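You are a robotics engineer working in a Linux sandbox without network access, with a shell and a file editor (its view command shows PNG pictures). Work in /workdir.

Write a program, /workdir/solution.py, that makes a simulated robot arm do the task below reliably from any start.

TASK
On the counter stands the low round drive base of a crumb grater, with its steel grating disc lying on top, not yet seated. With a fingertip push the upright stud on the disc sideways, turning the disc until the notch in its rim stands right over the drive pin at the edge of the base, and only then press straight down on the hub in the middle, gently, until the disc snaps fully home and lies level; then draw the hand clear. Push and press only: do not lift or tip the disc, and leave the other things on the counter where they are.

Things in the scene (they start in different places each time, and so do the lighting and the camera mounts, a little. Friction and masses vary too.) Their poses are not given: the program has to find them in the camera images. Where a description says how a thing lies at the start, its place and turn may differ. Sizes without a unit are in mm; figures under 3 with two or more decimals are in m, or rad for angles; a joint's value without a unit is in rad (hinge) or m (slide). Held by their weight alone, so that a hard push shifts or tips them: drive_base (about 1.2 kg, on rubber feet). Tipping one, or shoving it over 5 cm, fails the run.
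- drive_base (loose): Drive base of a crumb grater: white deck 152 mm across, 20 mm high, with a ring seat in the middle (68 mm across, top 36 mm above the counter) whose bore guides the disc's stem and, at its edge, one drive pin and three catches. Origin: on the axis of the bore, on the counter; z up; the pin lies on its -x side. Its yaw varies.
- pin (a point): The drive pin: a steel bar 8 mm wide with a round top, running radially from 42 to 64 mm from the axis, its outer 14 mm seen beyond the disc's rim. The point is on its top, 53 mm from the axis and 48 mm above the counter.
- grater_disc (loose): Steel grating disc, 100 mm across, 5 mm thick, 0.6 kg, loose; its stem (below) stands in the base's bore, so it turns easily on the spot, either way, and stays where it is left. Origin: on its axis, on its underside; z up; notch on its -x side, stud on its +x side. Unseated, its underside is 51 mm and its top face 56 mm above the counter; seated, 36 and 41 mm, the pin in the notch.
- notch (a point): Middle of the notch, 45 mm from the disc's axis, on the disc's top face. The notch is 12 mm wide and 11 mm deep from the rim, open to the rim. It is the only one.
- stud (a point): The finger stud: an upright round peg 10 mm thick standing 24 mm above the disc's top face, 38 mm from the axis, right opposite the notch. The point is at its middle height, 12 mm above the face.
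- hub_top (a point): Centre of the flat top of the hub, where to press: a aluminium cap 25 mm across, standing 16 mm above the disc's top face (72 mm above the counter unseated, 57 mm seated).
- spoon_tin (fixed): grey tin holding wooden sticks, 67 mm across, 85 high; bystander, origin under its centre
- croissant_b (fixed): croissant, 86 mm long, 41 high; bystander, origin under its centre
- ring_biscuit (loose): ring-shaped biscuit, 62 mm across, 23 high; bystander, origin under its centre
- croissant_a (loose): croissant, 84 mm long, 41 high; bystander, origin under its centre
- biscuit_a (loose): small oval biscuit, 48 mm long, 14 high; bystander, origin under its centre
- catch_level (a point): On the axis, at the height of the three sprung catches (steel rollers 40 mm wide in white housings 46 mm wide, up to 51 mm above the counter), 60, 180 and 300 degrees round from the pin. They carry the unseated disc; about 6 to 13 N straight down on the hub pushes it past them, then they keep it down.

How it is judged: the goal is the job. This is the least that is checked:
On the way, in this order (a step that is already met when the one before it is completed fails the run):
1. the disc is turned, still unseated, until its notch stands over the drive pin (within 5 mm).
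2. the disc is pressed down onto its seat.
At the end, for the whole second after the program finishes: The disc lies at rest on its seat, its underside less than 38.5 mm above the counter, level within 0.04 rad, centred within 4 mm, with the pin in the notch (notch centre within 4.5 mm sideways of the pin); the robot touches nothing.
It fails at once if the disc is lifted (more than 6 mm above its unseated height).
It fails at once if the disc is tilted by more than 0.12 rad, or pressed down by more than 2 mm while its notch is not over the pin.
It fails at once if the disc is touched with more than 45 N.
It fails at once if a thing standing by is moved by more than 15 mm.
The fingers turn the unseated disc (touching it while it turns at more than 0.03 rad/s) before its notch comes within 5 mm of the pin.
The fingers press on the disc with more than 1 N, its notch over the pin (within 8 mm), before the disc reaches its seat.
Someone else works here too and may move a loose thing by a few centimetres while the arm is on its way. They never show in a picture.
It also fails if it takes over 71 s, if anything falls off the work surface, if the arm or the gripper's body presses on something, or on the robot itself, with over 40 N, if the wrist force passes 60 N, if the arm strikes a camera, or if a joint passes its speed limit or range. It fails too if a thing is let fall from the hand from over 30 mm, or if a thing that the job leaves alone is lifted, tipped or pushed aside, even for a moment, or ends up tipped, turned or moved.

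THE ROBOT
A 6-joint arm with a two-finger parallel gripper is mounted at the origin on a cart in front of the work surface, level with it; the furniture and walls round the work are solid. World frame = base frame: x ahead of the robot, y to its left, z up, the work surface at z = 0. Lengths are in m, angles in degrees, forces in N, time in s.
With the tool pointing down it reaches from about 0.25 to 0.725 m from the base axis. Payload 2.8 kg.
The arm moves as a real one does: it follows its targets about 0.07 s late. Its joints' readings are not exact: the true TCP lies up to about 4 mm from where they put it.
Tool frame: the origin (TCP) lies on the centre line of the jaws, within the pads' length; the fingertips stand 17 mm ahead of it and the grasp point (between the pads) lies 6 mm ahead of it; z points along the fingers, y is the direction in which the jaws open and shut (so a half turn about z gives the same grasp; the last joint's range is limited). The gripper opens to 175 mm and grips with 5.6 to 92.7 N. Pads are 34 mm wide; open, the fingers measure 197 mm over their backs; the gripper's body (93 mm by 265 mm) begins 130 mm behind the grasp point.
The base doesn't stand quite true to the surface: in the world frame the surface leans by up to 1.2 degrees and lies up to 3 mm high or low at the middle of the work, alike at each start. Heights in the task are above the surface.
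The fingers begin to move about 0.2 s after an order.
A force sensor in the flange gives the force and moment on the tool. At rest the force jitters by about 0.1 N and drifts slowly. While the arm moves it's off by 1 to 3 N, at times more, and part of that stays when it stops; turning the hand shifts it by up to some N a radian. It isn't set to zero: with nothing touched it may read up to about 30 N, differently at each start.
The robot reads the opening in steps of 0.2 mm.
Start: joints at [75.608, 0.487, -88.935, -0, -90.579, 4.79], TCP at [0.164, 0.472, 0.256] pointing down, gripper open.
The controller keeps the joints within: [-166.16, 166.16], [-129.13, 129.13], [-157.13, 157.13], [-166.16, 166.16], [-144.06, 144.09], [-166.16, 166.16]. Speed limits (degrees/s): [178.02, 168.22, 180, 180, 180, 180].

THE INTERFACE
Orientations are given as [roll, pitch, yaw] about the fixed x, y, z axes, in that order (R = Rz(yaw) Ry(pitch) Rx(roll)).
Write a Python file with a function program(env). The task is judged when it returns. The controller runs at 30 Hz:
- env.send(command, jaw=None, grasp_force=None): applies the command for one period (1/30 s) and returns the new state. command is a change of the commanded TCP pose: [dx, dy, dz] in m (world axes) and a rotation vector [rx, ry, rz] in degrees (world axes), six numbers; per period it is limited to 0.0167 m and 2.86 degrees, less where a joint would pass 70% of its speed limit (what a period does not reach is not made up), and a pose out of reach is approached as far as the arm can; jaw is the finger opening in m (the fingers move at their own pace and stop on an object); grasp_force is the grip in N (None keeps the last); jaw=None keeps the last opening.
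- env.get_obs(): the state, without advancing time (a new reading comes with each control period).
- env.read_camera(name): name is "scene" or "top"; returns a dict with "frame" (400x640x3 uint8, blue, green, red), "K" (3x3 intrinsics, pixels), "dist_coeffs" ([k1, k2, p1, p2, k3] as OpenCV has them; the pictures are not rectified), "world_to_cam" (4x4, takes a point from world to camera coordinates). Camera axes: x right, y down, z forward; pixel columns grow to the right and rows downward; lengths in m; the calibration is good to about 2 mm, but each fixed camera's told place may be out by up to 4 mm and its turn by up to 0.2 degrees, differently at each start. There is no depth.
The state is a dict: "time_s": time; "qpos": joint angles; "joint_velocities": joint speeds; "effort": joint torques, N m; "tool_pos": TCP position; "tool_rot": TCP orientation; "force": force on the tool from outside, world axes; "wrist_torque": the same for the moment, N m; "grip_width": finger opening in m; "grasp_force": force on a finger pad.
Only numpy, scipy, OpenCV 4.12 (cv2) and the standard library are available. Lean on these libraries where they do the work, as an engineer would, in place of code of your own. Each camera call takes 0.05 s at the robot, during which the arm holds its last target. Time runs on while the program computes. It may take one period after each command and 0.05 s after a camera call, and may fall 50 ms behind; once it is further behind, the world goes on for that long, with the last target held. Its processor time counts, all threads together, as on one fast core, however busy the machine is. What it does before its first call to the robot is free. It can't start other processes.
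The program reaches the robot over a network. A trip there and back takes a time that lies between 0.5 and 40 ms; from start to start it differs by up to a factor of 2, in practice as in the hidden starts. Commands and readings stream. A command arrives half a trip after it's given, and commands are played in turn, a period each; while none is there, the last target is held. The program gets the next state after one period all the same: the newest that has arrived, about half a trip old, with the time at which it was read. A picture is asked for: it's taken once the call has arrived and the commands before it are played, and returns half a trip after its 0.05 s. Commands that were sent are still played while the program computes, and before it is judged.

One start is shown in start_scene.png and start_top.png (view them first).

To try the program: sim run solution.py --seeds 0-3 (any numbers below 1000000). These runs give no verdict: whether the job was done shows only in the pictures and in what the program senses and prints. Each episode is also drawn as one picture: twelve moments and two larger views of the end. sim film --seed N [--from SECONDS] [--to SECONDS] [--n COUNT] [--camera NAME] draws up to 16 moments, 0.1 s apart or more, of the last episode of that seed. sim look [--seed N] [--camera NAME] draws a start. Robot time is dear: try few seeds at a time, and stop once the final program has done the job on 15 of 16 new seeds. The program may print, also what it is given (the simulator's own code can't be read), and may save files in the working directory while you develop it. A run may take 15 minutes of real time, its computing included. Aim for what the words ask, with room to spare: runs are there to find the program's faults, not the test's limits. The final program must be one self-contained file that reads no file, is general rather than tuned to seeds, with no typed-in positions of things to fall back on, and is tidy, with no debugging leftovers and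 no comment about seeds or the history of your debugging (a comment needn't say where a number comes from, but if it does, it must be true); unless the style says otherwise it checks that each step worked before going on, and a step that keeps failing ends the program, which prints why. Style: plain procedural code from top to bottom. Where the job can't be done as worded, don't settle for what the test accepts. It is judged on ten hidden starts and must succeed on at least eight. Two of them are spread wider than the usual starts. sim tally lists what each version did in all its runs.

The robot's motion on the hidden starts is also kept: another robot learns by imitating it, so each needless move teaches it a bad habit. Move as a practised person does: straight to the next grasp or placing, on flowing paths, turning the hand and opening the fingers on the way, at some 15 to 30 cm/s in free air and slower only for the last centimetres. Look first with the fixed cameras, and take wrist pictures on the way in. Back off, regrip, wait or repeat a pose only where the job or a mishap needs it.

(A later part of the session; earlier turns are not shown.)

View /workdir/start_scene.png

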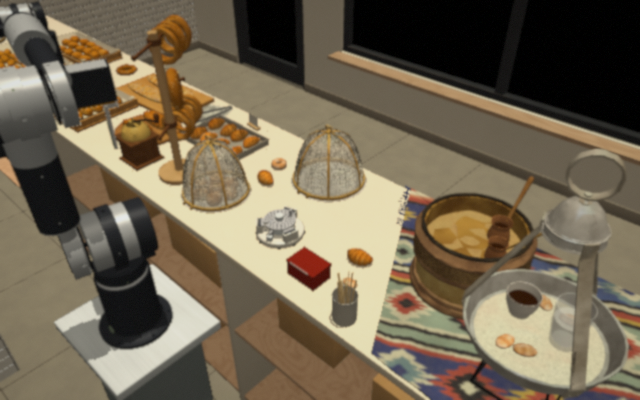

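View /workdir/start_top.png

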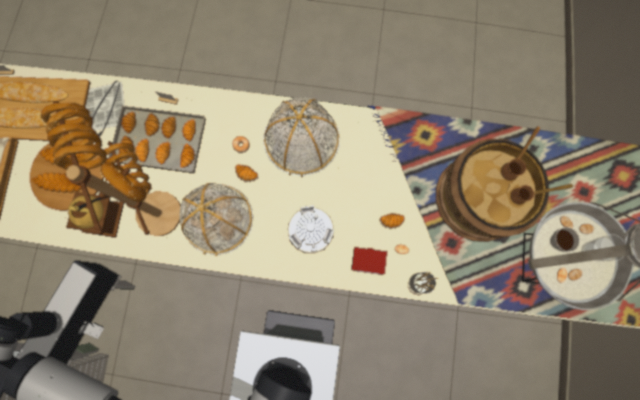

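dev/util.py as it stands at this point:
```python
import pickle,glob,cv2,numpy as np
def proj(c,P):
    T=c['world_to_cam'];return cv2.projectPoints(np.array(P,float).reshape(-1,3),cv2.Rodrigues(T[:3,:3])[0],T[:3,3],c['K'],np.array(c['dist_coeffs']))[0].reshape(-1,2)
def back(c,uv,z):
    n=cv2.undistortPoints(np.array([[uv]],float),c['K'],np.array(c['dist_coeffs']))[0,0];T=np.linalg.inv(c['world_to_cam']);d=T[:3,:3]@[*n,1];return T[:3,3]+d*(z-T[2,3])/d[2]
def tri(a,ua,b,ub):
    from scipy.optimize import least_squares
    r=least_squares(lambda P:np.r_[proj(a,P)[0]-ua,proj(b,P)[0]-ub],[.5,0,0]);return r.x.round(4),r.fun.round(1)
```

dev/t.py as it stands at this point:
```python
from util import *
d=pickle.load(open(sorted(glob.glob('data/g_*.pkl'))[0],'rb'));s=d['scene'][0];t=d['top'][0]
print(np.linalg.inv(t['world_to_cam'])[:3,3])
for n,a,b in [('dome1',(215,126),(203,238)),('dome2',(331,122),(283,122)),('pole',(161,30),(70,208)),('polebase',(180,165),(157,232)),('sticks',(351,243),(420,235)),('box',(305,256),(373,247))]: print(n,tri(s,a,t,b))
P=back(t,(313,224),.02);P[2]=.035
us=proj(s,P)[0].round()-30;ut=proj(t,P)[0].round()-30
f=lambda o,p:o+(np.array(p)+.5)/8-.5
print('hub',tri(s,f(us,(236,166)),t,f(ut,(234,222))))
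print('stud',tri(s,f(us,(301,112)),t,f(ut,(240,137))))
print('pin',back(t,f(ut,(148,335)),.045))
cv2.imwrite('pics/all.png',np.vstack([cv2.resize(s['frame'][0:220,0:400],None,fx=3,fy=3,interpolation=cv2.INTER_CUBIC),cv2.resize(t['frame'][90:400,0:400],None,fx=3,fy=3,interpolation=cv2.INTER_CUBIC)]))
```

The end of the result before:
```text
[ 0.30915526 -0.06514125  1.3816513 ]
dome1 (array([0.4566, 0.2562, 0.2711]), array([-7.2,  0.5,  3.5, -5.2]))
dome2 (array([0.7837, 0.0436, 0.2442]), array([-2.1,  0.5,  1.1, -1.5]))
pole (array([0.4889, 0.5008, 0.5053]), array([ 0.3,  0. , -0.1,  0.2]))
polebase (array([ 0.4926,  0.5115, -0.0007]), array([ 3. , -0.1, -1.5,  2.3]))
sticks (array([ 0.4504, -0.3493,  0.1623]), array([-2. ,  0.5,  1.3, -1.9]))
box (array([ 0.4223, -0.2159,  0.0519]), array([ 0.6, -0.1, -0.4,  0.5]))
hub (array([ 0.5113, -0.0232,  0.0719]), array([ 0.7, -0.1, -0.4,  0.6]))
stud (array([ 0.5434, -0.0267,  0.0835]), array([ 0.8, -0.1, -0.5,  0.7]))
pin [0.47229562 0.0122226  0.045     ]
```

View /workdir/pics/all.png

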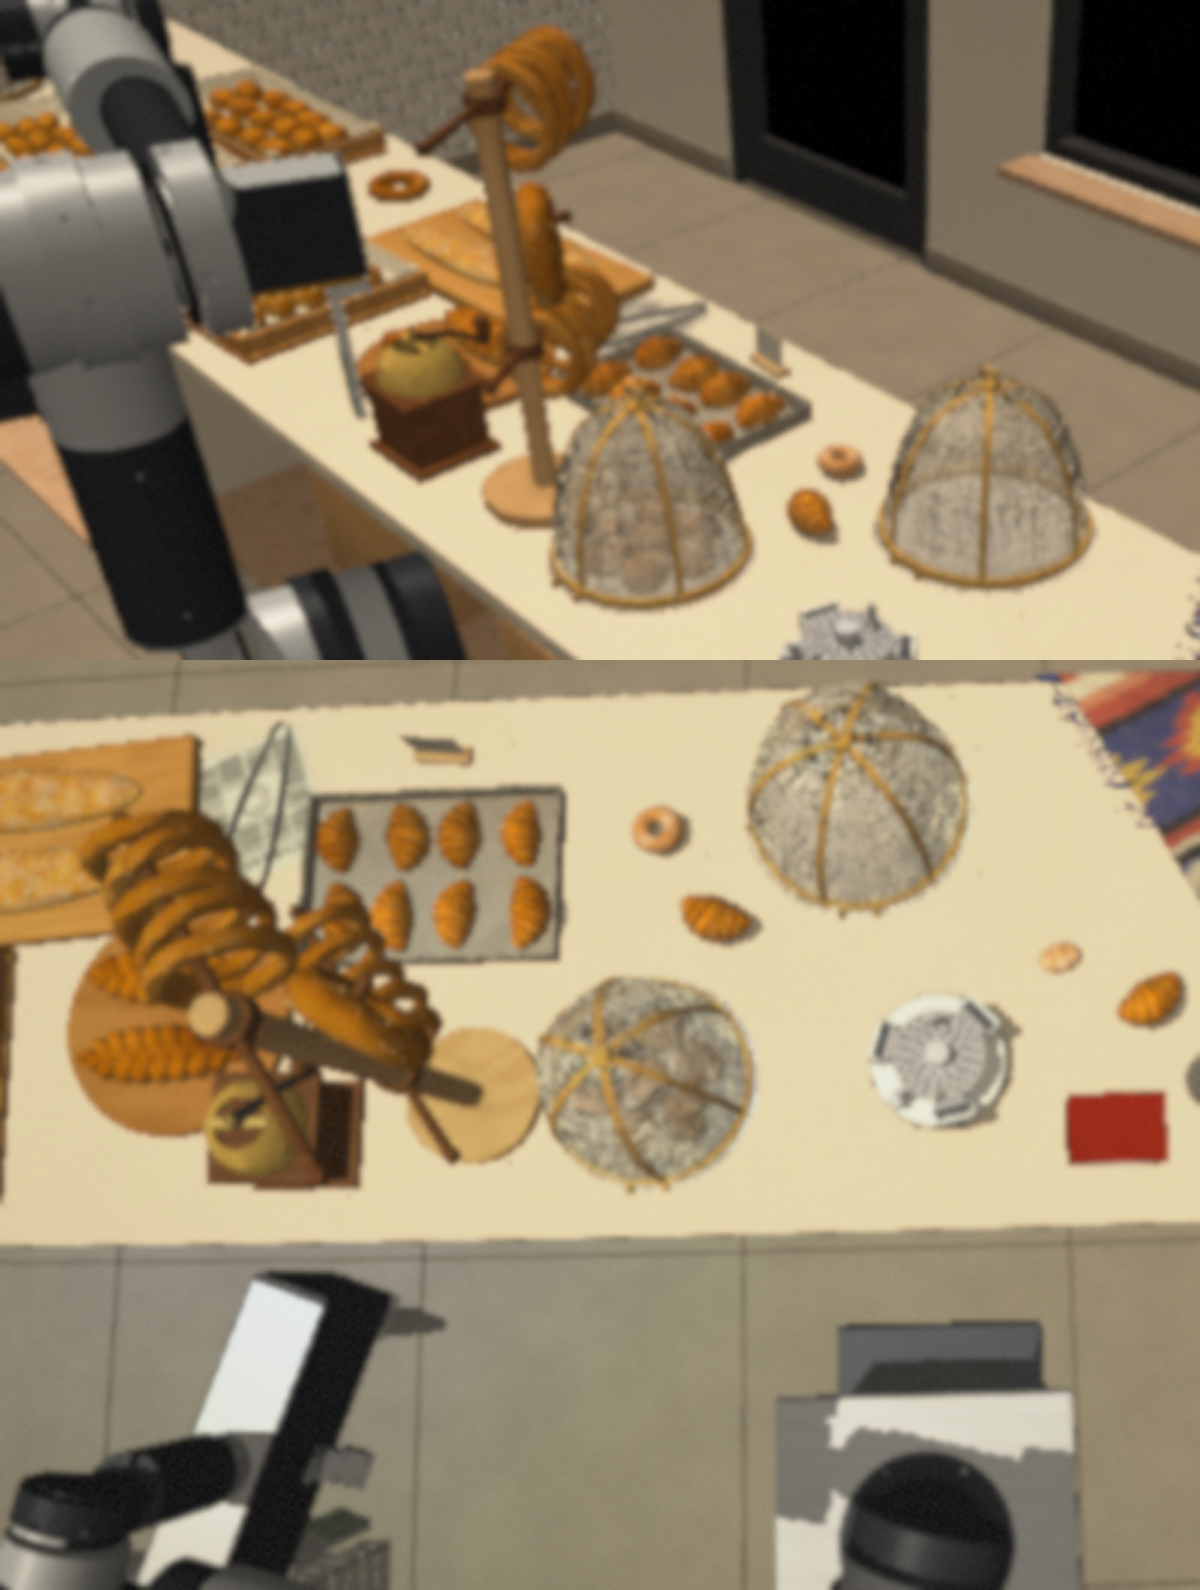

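```bash
cd /workdir; cat > dev/ex1.py <<'E'
import numpy as np, pickle, time
from scipy.spatial.transform import Rotation as R
def program(env):
    o=env.get_obs(); S=dict(p=o['tool_pos'].copy(),yaw=o['tool_rot'][2]); log=[]; pics=[]
    def step(p,yaw,tag):
        o=env.send([*(p-S['p']),0,0,yaw-S['yaw']],jaw=0.0,grasp_force=40); S['p']=p.copy();S['yaw']=yaw
        log.append((tag,p.copy(),yaw,o)); return o
    def move(p,yaw=None,v=.2,tag='m'):
        p=np.array(p,float);p0=S['p'];y0=S['yaw'];yaw=y0 if yaw is None else yaw
        n=int(max(np.linalg.norm(p-p0)/v,abs(yaw-y0)/50,.25)*30)+1
        for i in range(1,n+1):
            s=i/n;s=s*s*(3-2*s);step(p0+(p-p0)*s,y0+(yaw-y0)*s,tag)
    def hold(n=5,tag='h'):
        return np.mean([step(S['p'],S['yaw'],tag)['force'] for _ in range(n)][-3:],0)
    def pic(tag):
        hold(4);pics.append(dict(tag=tag,obs=env.get_obs(),scene=env.read_camera('scene'),top=env.read_camera('top')))
    def touch(d,L,tag,thr=2.5):
        f0=hold(8);d=np.array(d,float);p0=S['p'].copy()
        for i in range(int(L/.0003)):
            o=step(S['p']+d*.0003,S['yaw'],tag)
            if -(o['force']-f0)@d>thr:break
        print(tag,o['tool_pos'].round(4),(o['force']-f0).round(2),(hold(6,tag)-f0).round(2),env.get_obs()['tool_pos'].round(4))
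        move(p0)
    pic('start')
    move([.28,.18,.25],90);pic('a')
    move([.36,-.05,.2],135);pic('b')
    c=np.array([.511,-.023,0])
    move(c+[0,0,.125],180);pic('c')
    move(c+[-.002,0,.099]);touch([0,0,-1],.02,'top')
    z=min(l[3]['tool_pos'][2] for l in log)-.008
    for d,r in(([0,1,0],.034),([-1,0,0],.040),([0,-1,0],.034)):
        q=c+np.array(d)*r
        move(q+[0,0,.11]);move(q+[0,0,z]);pic('s');touch(-np.array(d),.025,'side%s'%d);move(q+[0,0,.11])
    u=lambda a:np.array([np.cos(np.radians(a)),np.sin(np.radians(a)),0])
    move(c+u(45)*.043+[0,0,.115]);move(c+u(45)*.043+[0,0,z])
    for a in range(45,-330,-15):
        for s in np.linspace(0,1,10)[1:]: step(c+u(a-15*s*s*(3-2*s))*.043+[0,0,z],180,'push')
        pic('p%d'%(a-15))
    move(S['p']+[0,0,.08]);pic('end')
    pickle.dump((log,pics),open('/workdir/data/ex1.pkl','wb'))
E
sim run dev/ex1.py --seeds 2
```

```text
seed 2: ran (33.2 s, 0.06 s of it while the program computed)
  peaks (forces smoothed over 0.04 s; joint_speed as a share of its limit): {'wrist_N': 33.26, 'joint_speed': 0.58}
  printed:
    top [0.5045 0.0197 0.079 ] [-0.08 -0.09 -0.05] [-0.2  -0.2  -0.45] [0.5044 0.0196 0.0781]
    side[0, 1, 0] [0.5076 0.0369 0.07  ] [  6.39   3.41 -12.47] [  5.8    6.06 -12.89] [0.5077 0.0366 0.07  ]
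    side[-1, 0, 0] [0.4702 0.0213 0.0696] [ -2.95   2.75 -12.47] [ -3.29   3.81 -11.11] [0.4708 0.0216 0.0695]
    side[0, -1, 0] [ 5.044e-01 -5.000e-04  6.950e-02] [-0.8  -2.76 -2.98] [-0.67 -4.47 -5.05] [ 5.045e-01 -4.000e-04  6.950e-02]
seed 2 drawn, picture: /workdir/pics/film_5_2.png
1 run
```

View /workdir/pics/film_5_2.png

```bash
cd /workdir; cat > dev/t.py <<'E'
from util import *
np.set_printoptions(suppress=True,linewidth=200,precision=4)
log,pics=pickle.load(open('data/ex1.pkl','rb'))
for l in log[:150:3]: print(l[0],round(l[3]['time_s'],2),l[1],l[3]['tool_pos']-l[1],round(l[2],1),l[3]['tool_rot'].round(1),l[3]['qpos'].round(0),l[3]['force'].round(1),l[3]['grip_width'])
E
python3 dev/t.py; python3 -c "import matplotlib"
```

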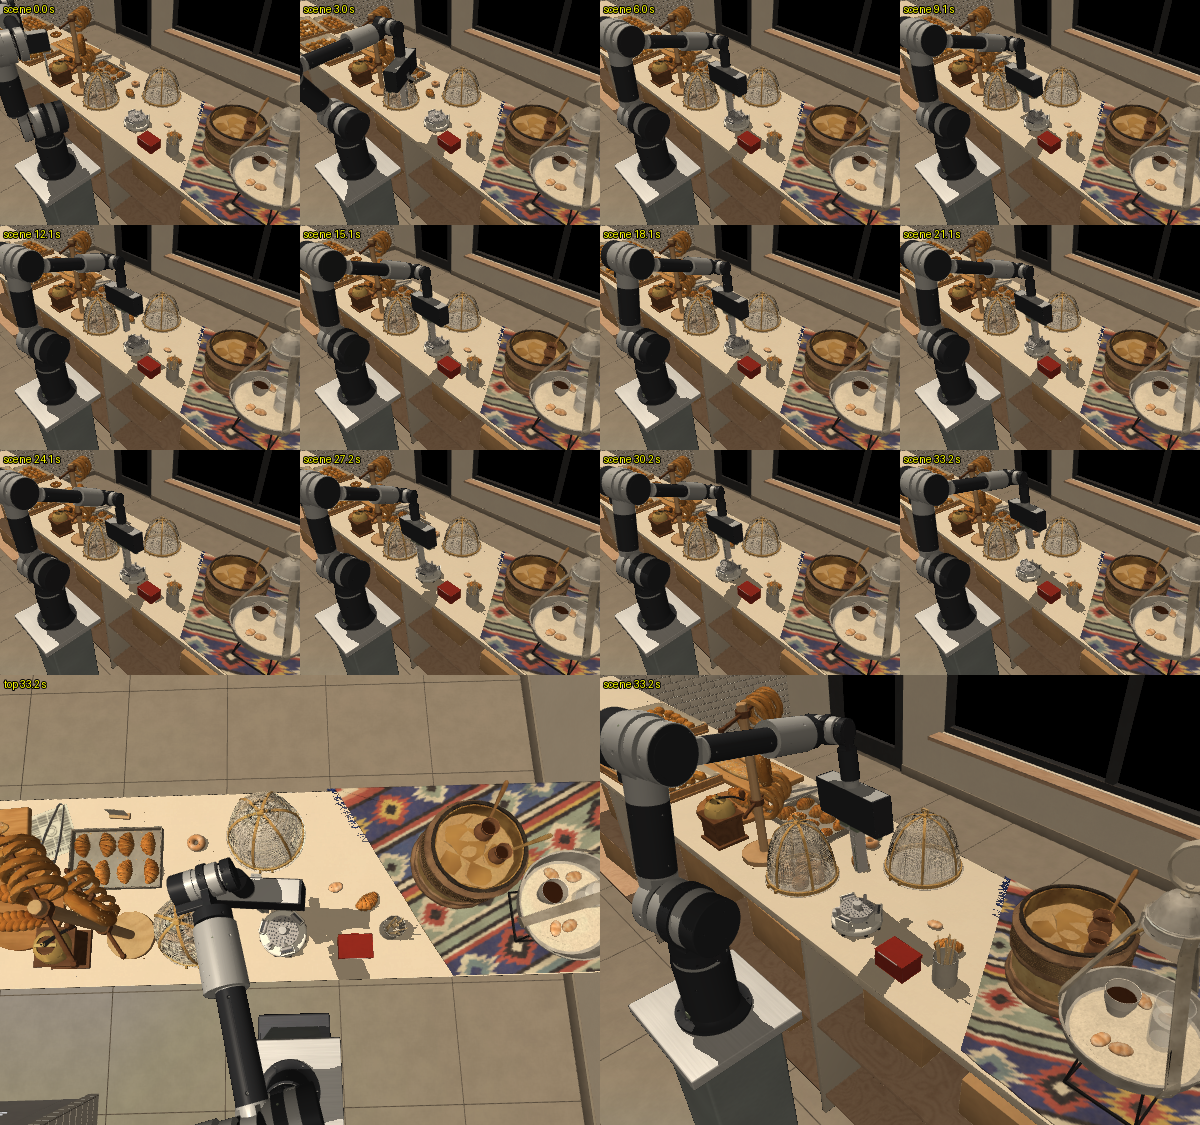

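```text
h 0.03 [0.1642 0.4719 0.2549] [ 0.  0. -0.] 70.8 [-180.     0.1   70.8] [ 76.   1. -89.   0. -91.   5.] [ -0.7  -6.3 -25.4] 0.174899
h 0.12 [0.1642 0.4719 0.2549] [ 0.  0. -0.] 70.8 [-180.     0.1   70.8] [ 76.   1. -89.   0. -91.   5.] [ -0.9  -6.2 -25.1] 0.174899
m 0.35 [0.1655 0.4687 0.2548] [-0.0013  0.0033  0.0001] 71.0 [-180.     0.1   70.9] [ 76.   1. -89.   0. -91.   5.] [ -0.6  -6.1 -25.4] 0.149471
m 0.45 [0.1691 0.4594 0.2547] [-0.004   0.0089 -0.0003] 71.6 [180.    0.1  71.3] [ 75.   0. -89.   0. -91.   4.] [ -0.9  -5.2 -26.2] 0.124695
m 0.55 [0.1749 0.445  0.2544] [-0.0057  0.0127 -0.0004] 72.6 [-180.     0.2   72. ] [ 75.  -1. -91.   0. -91.   3.] [ -0.7  -4.8 -24.8] 0.09943
m 0.65 [0.1823 0.4263 0.2541] [-0.0067  0.0161  0.0001] 73.8 [-180.     0.1   73. ] [ 73.  -3. -93.   0. -91.   0.] [ -2.1  -4.5 -25.2] 0.07416500000000001
m 0.75 [0.191  0.4042 0.2538] [-0.0075  0.0195  0.0005] 75.3 [-180.    -0.1   74.2] [ 72.  -6. -95.   0. -91.  -2.] [ -0.3  -6.5 -26. ] 0.0489
m 0.85 [0.2008 0.3796 0.2534] [-0.0082  0.0218  0.0007] 76.9 [180.   -0.1  75.7] [ 70.  -9. -98.   0. -91.  -6.] [ -0.6  -5.9 -25.2] 0.023635
m 0.95 [0.2113 0.3532 0.2529] [-0.0087  0.0231  0.0008] 78.6 [180.   -0.1  77.4] [  67.  -12. -100.    0.  -91.  -10.] [ -0.9  -5.8 -24.8] 0.003749
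m 1.05 [0.2221 0.326  0.2525] [-0.0089  0.0237  0.001 ] 80.4 [180.   -0.2  79.1] [  64.  -15. -103.    0.  -91.  -15.] [ -0.3  -6.9 -25.1] 0.0004890000000000001
m 1.15 [0.2329 0.2987 0.252 ] [-0.0088  0.0236  0.0011] 82.2 [179.9  -0.2  80.9] [  61.  -18. -105.    0.  -92.  -20.] [ -1.   -7.3 -23.2] 0.0004890000000000001
m 1.25 [0.2433 0.2724 0.2516] [-0.0083  0.0229  0.0012] 83.9 [179.9  -0.2  82.6] [  58.  -20. -107.    0.  -93.  -25.] [ -0.7  -7.  -26.5] 0.0004890000000000001
m 1.35 [0.2531 0.2477 0.2511] [-0.0076  0.0214  0.0013] 85.6 [179.9  -0.2  84.3] [  54.  -22. -109.    0.  -93.  -30.] [ -2.   -6.8 -27.3] 0.0004890000000000001
m 1.45 [0.2619 0.2256 0.2508] [-0.0067  0.0191  0.0013] 87.0 [179.9  -0.2  85.9] [  51.  -24. -111.    0.  -94.  -35.] [ -0.2  -6.1 -27.3] 0.0004890000000000001
m 1.55 [0.2693 0.2069 0.2505] [-0.0054  0.0161  0.0013] 88.2 [179.8  -0.2  87.2] [  47.  -26. -112.    0.  -94.  -40.] [  0.2  -6.  -26.5] 0.0004890000000000001
m 1.65 [0.275  0.1925 0.2502] [-0.0038  0.0124  0.0012] 89.2 [179.8  -0.2  88.3] [  44.  -27. -112.    0.  -94.  -44.] [ -0.4  -6.7 -25.5] 0.0004890000000000001
m 1.75 [0.2787 0.1833 0.2501] [-0.002   0.008   0.0011] 89.8 [179.8  -0.2  89.2] [  42.  -27. -113.    0.  -94.  -47.] [ -0.2  -7.9 -26. ] 0.0004890000000000001
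m 1.85 [0.28 0.18 0.25] [0.     0.0028 0.001 ] 90.0 [179.8  -0.1  89.6] [  40.  -28. -113.    0.  -94.  -49.] [  0.3  -7.  -26.2] 0.0004890000000000001
h 1.95 [0.28 0.18 0.25] [0.0008 0.0002 0.0009] 90.0 [179.9  -0.1  89.8] [  40.  -28. -113.    0.  -95.  -50.] [ -0.5  -6.3 -25.3] 0.0004890000000000001
m 2.17 [0.2806 0.1782 0.2496] [-0.0002  0.0018  0.0013] 90.4 [179.9  -0.1  90. ] [  40.  -28. -113.    0.  -95.  -50.] [ -0.4  -5.5 -25.4] 0.0004890000000000001
m 2.27 [0.2838 0.1691 0.2476] [-0.0029  0.009   0.0024] 92.1 [180.  -0.  91.] [  40.  -28. -113.    0.  -95.  -51.] [ -0.5  -4.4 -24.9] 0.0004890000000000001
m 2.38 [0.2891 0.1537 0.2443] [-0.0057  0.0145  0.003 ] 95.1 [-179.8    0.1   93.2] [  38.  -28. -114.    0.  -95.  -55.] [ -1.9  -4.3 -25.4] 0.0004890000000000001
m 2.48 [0.2962 0.1333 0.2399] [-0.008   0.018   0.0039] 99.1 [-179.7    0.2   96.4] [  35.  -29. -114.    0.  -95.  -61.] [ -2.2  -5.5 -25.6] 0.0004890000000000001
m 2.58 [0.3046 0.1093 0.2346] [-0.0089  0.021   0.0047] 103.8 [-179.7    0.1  100.5] [  31.  -29. -115.    0.  -94.  -69.] [ -0.8  -4.6 -23.2] 0.0004890000000000001
m 2.67 [0.3137 0.0831 0.2289] [-0.0095  0.0229  0.0052] 109.0 [-179.7    0.1  105.2] [  27.  -29. -116.    0.  -94.  -79.] [ -2.1  -4.6 -26.5] 0.0004890000000000001
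m 2.77 [0.3232 0.0559 0.223 ] [-0.0095  0.0236  0.0061] 114.3 [-179.9   -0.   110.3] [  22.  -29. -117.    0.  -93.  -89.] [ -0.6  -3.  -27.2] 0.0004890000000000001
m 2.88 [0.3324 0.0292 0.2172] [-0.0091  0.0232  0.0068] 119.5 [-180.    -0.   115.5] [  17.  -29. -117.    0.  -92.  -99.] [ -1.6  -4.6 -25.9] 0.0004890000000000001
m 2.98 [0.3411 0.0043 0.2118] [-0.0089  0.0214  0.0059] 124.4 [-179.9   -0.   120.6] [  12.  -28. -117.    0.  -91. -109.] [  0.2  -6.3 -24.3] 0.0004890000000000001
m 3.08 [ 0.3487 -0.0174  0.2071] [-0.0092  0.0185  0.0037] 128.6 [-179.7   -0.1  125.3] [   7.  -26. -117.    0.  -90. -118.] [ -0.8  -5.6 -26.2] 0.0004890000000000001
m 3.17 [ 0.3546 -0.0346  0.2033] [-0.008   0.0147  0.0026] 132.0 [-179.7   -0.2  129.3] [   4.  -25. -116.    0.  -89. -126.] [ -0.1  -6.7 -25.3] 0.0004890000000000001
m 3.27 [ 0.3586 -0.0459  0.2009] [-0.0063  0.0097  0.0014] 134.2 [-179.7   -0.3  132.4] [   1.  -24. -116.    0.  -88. -131.] [ -0.5  -5.9 -27. ] 0.0004890000000000001
m 3.38 [ 0.36 -0.05  0.2 ] [-0.0043  0.0037 -0.0001] 135.0 [-179.7   -0.3  134.3] [  -1.  -23. -115.    0.  -88. -135.] [ -0.7  -6.5 -24.7] 0.0004890000000000001
h 3.48 [ 0.36 -0.05  0.2 ] [-0.0028  0.0005 -0.0008] 135.0 [-179.7   -0.3  134.9] [  -1.  -22. -115.    0.  -88. -136.] [ -1.1  -5.6 -25.6] 0.0004890000000000001
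m 3.7 [ 0.3622 -0.0496  0.1989] [-0.0029  0.0001  0.0014] 135.7 [-179.9   -0.1  135.1] [  -1.  -22. -115.    0.  -87. -136.] [ -1.4  -5.3 -25.1] 0.0004890000000000001
m 3.8 [ 0.3727 -0.0477  0.1937] [-0.0091 -0.0016  0.0061] 138.8 [179.9   0.1 136.3] [  -1.  -22. -115.    0.  -87. -137.] [ -2.4  -4.4 -23. ] 0.0004890000000000001
m 3.9 [ 0.3899 -0.0446  0.1851] [-0.0143 -0.0028  0.0096] 143.9 [179.8   0.2 139.8] [  -1.  -20. -114.    0.  -86. -141.] [ -2.8  -4.3 -23.5] 0.0004890000000000001
m 4.0 [ 0.4116 -0.0408  0.1744] [-0.0179 -0.0035  0.0112] 150.4 [179.9   0.2 145.1] [  -0.  -17. -112.    0.  -84. -145.] [ -0.7  -2.9 -25.1] 0.0004890000000000001
m 4.1 [ 0.4355 -0.0365  0.1625] [-0.0198 -0.0038  0.0117] 157.5 [179.9   0.1 151.7] [   0.  -12. -110.    0.  -82. -151.] [ -1.4  -5.7 -25.5] 0.0004890000000000001
m 4.2 [ 0.4594 -0.0322  0.1506] [-0.0198 -0.0038  0.0111] 164.6 [180.    0.1 158.8] [   1.   -8. -108.    0.  -80. -158.] [ -2.1  -3.9 -24.6] 0.0004890000000000001
m 4.3 [ 0.4811 -0.0284  0.1399] [-0.0179 -0.0029  0.0097] 171.1 [-180.     0.   165.5] [   1.   -4. -105.   -0.  -78. -164.] [  0.2  -6.7 -25.9] 0.0004890000000000001
m 4.4 [ 0.4983 -0.0253  0.1313] [-0.0149  0.0094  0.0067] 176.2 [-178.8    0.2  170.3] [   4.   -0. -103.   -1.  -77. -166.] [ -2.   -6.1 -26.6] 0.0004890000000000001
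m 4.5 [ 0.5088 -0.0234  0.1261] [-0.0116  0.0301  0.0027] 179.3 [-177.6    0.5  174.2] [   7.    2. -102.   -2.  -76. -166.] [ -2.8  -0.2 -23.8] 0.0004890000000000001
h 4.6 [ 0.511 -0.023  0.125] [-0.0066  0.0427 -0.0016] 180.0 [-176.9    0.7  176.4] [   9.    4. -102.   -3.  -75. -166.] [ -0.2  -1.8 -26.2] 0.0004890000000000001
h 4.7 [ 0.511 -0.023  0.125] [-0.0053  0.0442 -0.0022] 180.0 [-176.7    0.7  176.8] [  10.    4. -101.   -4.  -75. -166.] [ -1.6  -5.2 -24.9] 0.0004890000000000001
m 4.92 [ 0.5104 -0.023   0.1168] [-0.0034  0.0433  0.0068] 180.0 [-176.7    1.   176.8] [  10.    4. -101.   -4.  -75. -166.] [ -2.5  -4.9 -24.8] 0.0004890000000000001
m 5.03 [ 0.5093 -0.023   0.1031] [-0.0002  0.0434  0.0143] 180.0 [-176.7    1.5  176.8] [  10.    4. -102.   -4.  -73. -166.] [ -1.   -4.5 -24.1] 0.0004890000000000001
h 5.12 [ 0.509 -0.023  0.099] [-0.0033  0.043   0.0041] 180.0 [-176.7    1.1  176.8] [  10.    4. -103.   -4.  -72. -166.] [ -1.8  -5.6 -28.2] 0.0004890000000000001
h 5.22 [ 0.509 -0.023  0.099] [-0.0055  0.0427 -0.0016] 180.0 [-176.6    0.8  176.7] [  10.    5. -104.   -4.  -72. -166.] [ -2.4  -4.3 -26.4] 0.0004890000000000001
h 5.33 [ 0.509 -0.023  0.099] [-0.0053  0.0425 -0.0016] 180.0 [-176.6    0.8  176.7] [  10.    5. -104.   -4.  -72. -166.] [ -1.8  -4.4 -25.1] 0.0004890000000000001
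top 5.42 [ 0.509  -0.023   0.0984] [-0.0053  0.0425 -0.001 ] 180.0 [-176.6    0.8  176.7] [  10.    5. -104.   -4.  -72. -166.] [ -2.1  -4.2 -25.3] 0.0004890000000000001
Traceback (most recent call last):
  File "<string>", line 1, in <module>
    import matplotlib
ModuleNotFoundError: No module named 'matplotlib'
```

```bash
cd /workdir; sed -i 's/move(\[.28,.18,.25\],90)/move([.28,.18,.25],50)/; s/\],135)/],-40)/; s/\],180)/],0)/; s/,180,.push.)/,0,"push")/' dev/ex1.py; sed -i "s/move(\[.36,-.05,.2\],-40);pic('b')/move([.40,-.05,.2],50);pic('b0');move([.40,-.05,.2],-40);pic('b')/" dev/ex1.py; sim run dev/ex1.py --seeds 2
cat > dev/t.py <<'E'
from util import *
np.set_printoptions(suppress=True,linewidth=200,precision=4)
log,pics=pickle.load(open('data/ex1.pkl','rb'))
def crop(c,P,h=30,s=5):
    u,v=proj(c,P)[0].round().astype(int);return cv2.resize(c['frame'][v-h:v+h,u-h:u+h],None,fx=s,fy=s,interpolation=cv2.INTER_CUBIC)
ps=[p for p in pics if p['tag'][0] in 'pce'][::2][:12]
ts=[np.vstack([crop(p[n],[.511,-.023,.05]) for n in('scene','top')]) for p in ps]
cv2.imwrite('pics/all.png',np.vstack([np.hstack(ts[:6]),np.hstack(ts[6:])]))
cv2.imwrite('pics/f.png',np.hstack([crop(p['scene'],p['obs']['tool_pos']+[0,0,.05],40,8) for p in pics if p['tag'] in('b0','b','c')]))
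F=np.array([l[3]['force'] for l in log]);F-=F[0];E=np.array([l[3]['tool_pos']-l[1] for l in log])*1000
im=np.full((1200,2*len(F),3),255,np.uint8)
for k in range(6):
    y=100+200*k;a=np.c_[F,E][:,k]
    for g in range(-4,5):cv2.line(im,(0,y+20*g),(9999,y+20*g),(220,)*3 if g else (120,)*3)
    cv2.polylines(im,[np.c_[2*np.arange(len(a)),y-20*a.clip(-5,5)].astype(np.int32)],False,(200,0,0))
last=''
for i,l in enumerate(log):
    if l[0]!=last and l[0] not in'mh':cv2.putText(im,l[0][:1],(2*i,12),0,.5,(0,0,0))
    last=l[0]
cv2.imwrite('pics/g.png',im)
E
python3 dev/t.py
```

View /workdir/pics/all.png

View /workdir/pics/f.png

View /workdir/pics/g.png

```text
seed 2: ran (35.29 s, 0.06 s of it while the program computed)
  peaks (forces smoothed over 0.04 s; joint_speed as a share of its limit): {'wrist_N': 10.07, 'joint_speed': 0.41}
  printed:
    top [ 0.5092 -0.0227  0.0893] [ 0.21 -0.31  3.04] [-0.38  0.31  4.99] [ 0.5093 -0.0226  0.0889]
    side[0, 1, 0] [ 0.5112 -0.0024  0.0815] [1.4  3.81 1.71] [0.57 6.03 2.2 ] [ 0.5112 -0.0026  0.0815]
    side[-1, 0, 0] [ 0.4832 -0.0228  0.0815] [-2.61  0.71  0.73] [-5.85  1.34  3.38] [ 0.4836 -0.0227  0.0812]
    side[0, -1, 0] [ 0.5116 -0.0487  0.0815] [-0.4  -3.89  2.7 ] [ 0.22 -6.21  4.4 ] [ 0.5115 -0.0486  0.0814]
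seed 2 drawn, picture: /workdir/pics/film_6_2.png
1 run
```

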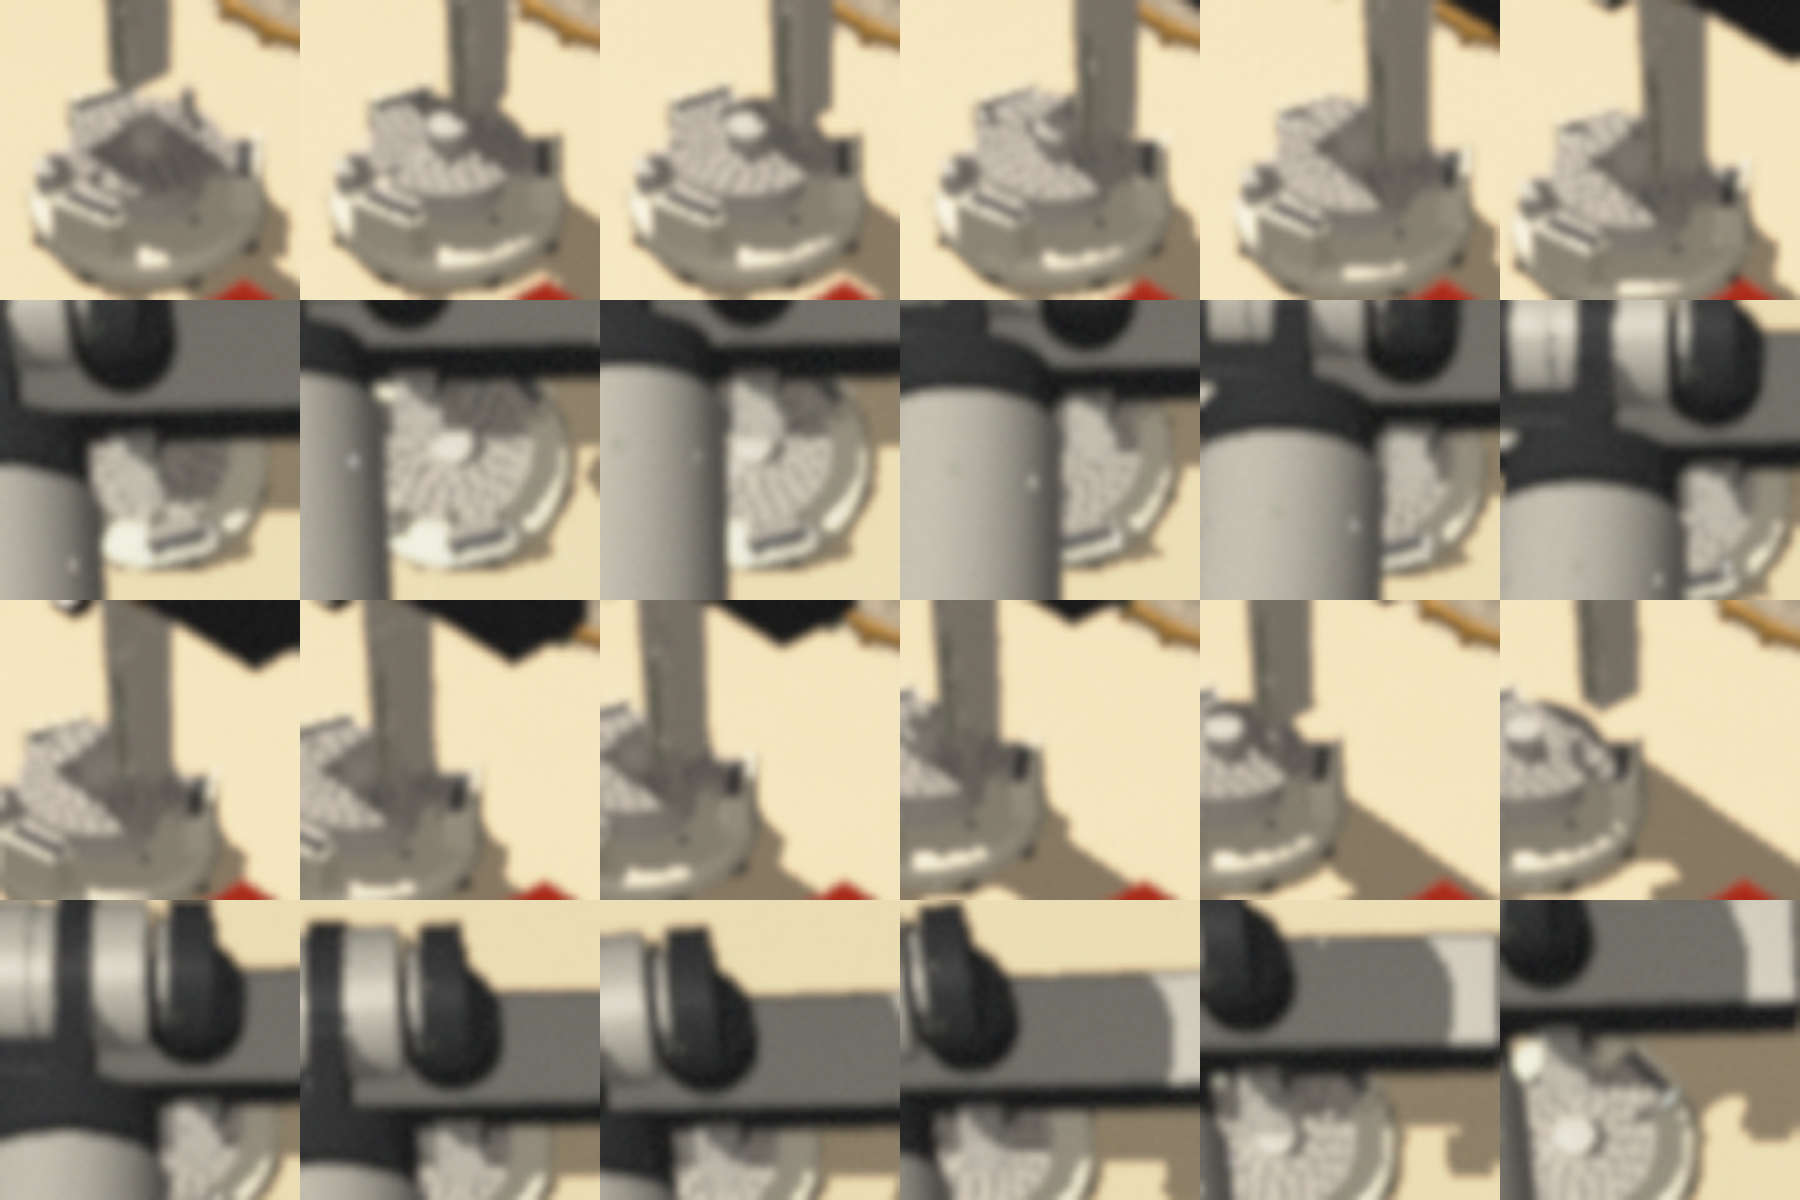

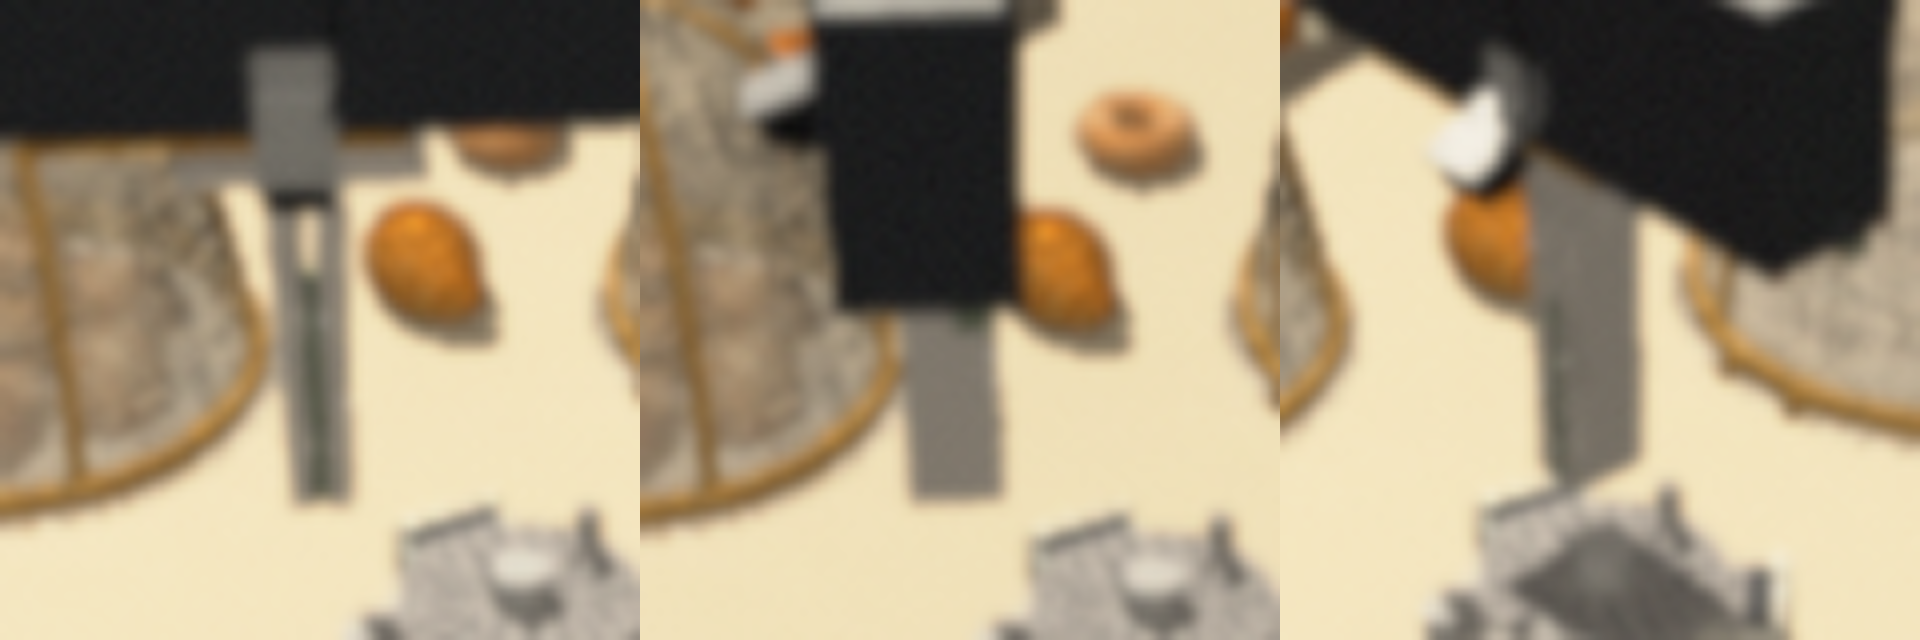

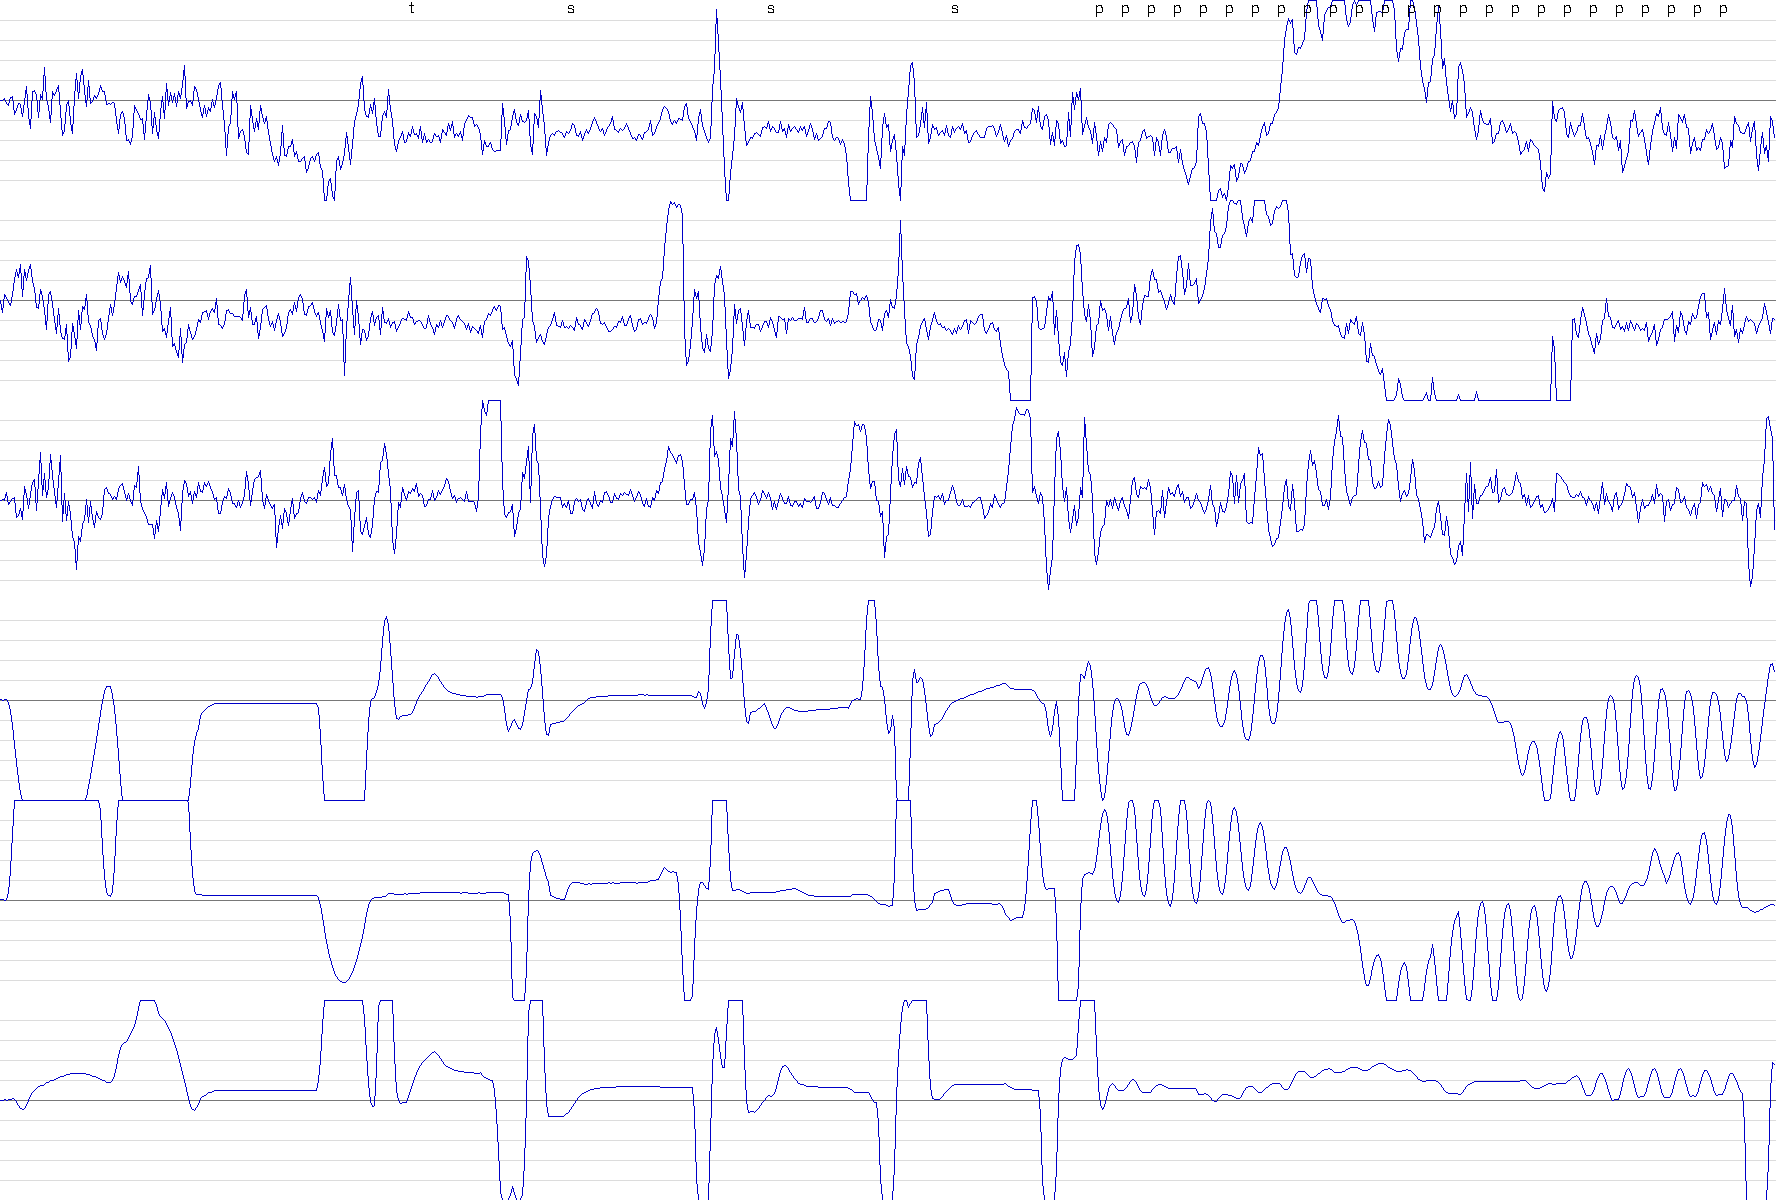

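```bash
cd /workdir; sim film --seed 2 --from 0 --to 0.1 --n 1 --camera scene; mkdir -p looks; time (for s in $(seq 10 25); do for c in top scene; do f=$(sim look --seed $s --camera $c | awk '{print $2}'); mv $f looks/${c}_$s.png; done; done); ls -t pics | head -3
python3 - <<'E'
import cv2,numpy as np,glob
for f in glob.glob('pics/film*'):print(f,cv2.imread(f).shape)
t=[cv2.resize(cv2.imread(f'looks/top_{s}.png')[130:280,235:385],None,fx=3,fy=3,interpolation=cv2.INTER_CUBIC) for s in range(10,26)]
cv2.imwrite('pics/all.png',np.vstack([np.hstack(t[i:i+4]) for i in range(0,16,4)]))
E
```

View /workdir/pics/all.png

```text
picture: /workdir/pics/part_0_2.png
part_0_2.png
g.png
f.png
pics/film_5_2.png (1125, 1200, 3)
pics/film_6_2.png (1125, 1200, 3)

real	2m5.497s
user	0m1.440s
sys	0m0.407s
```

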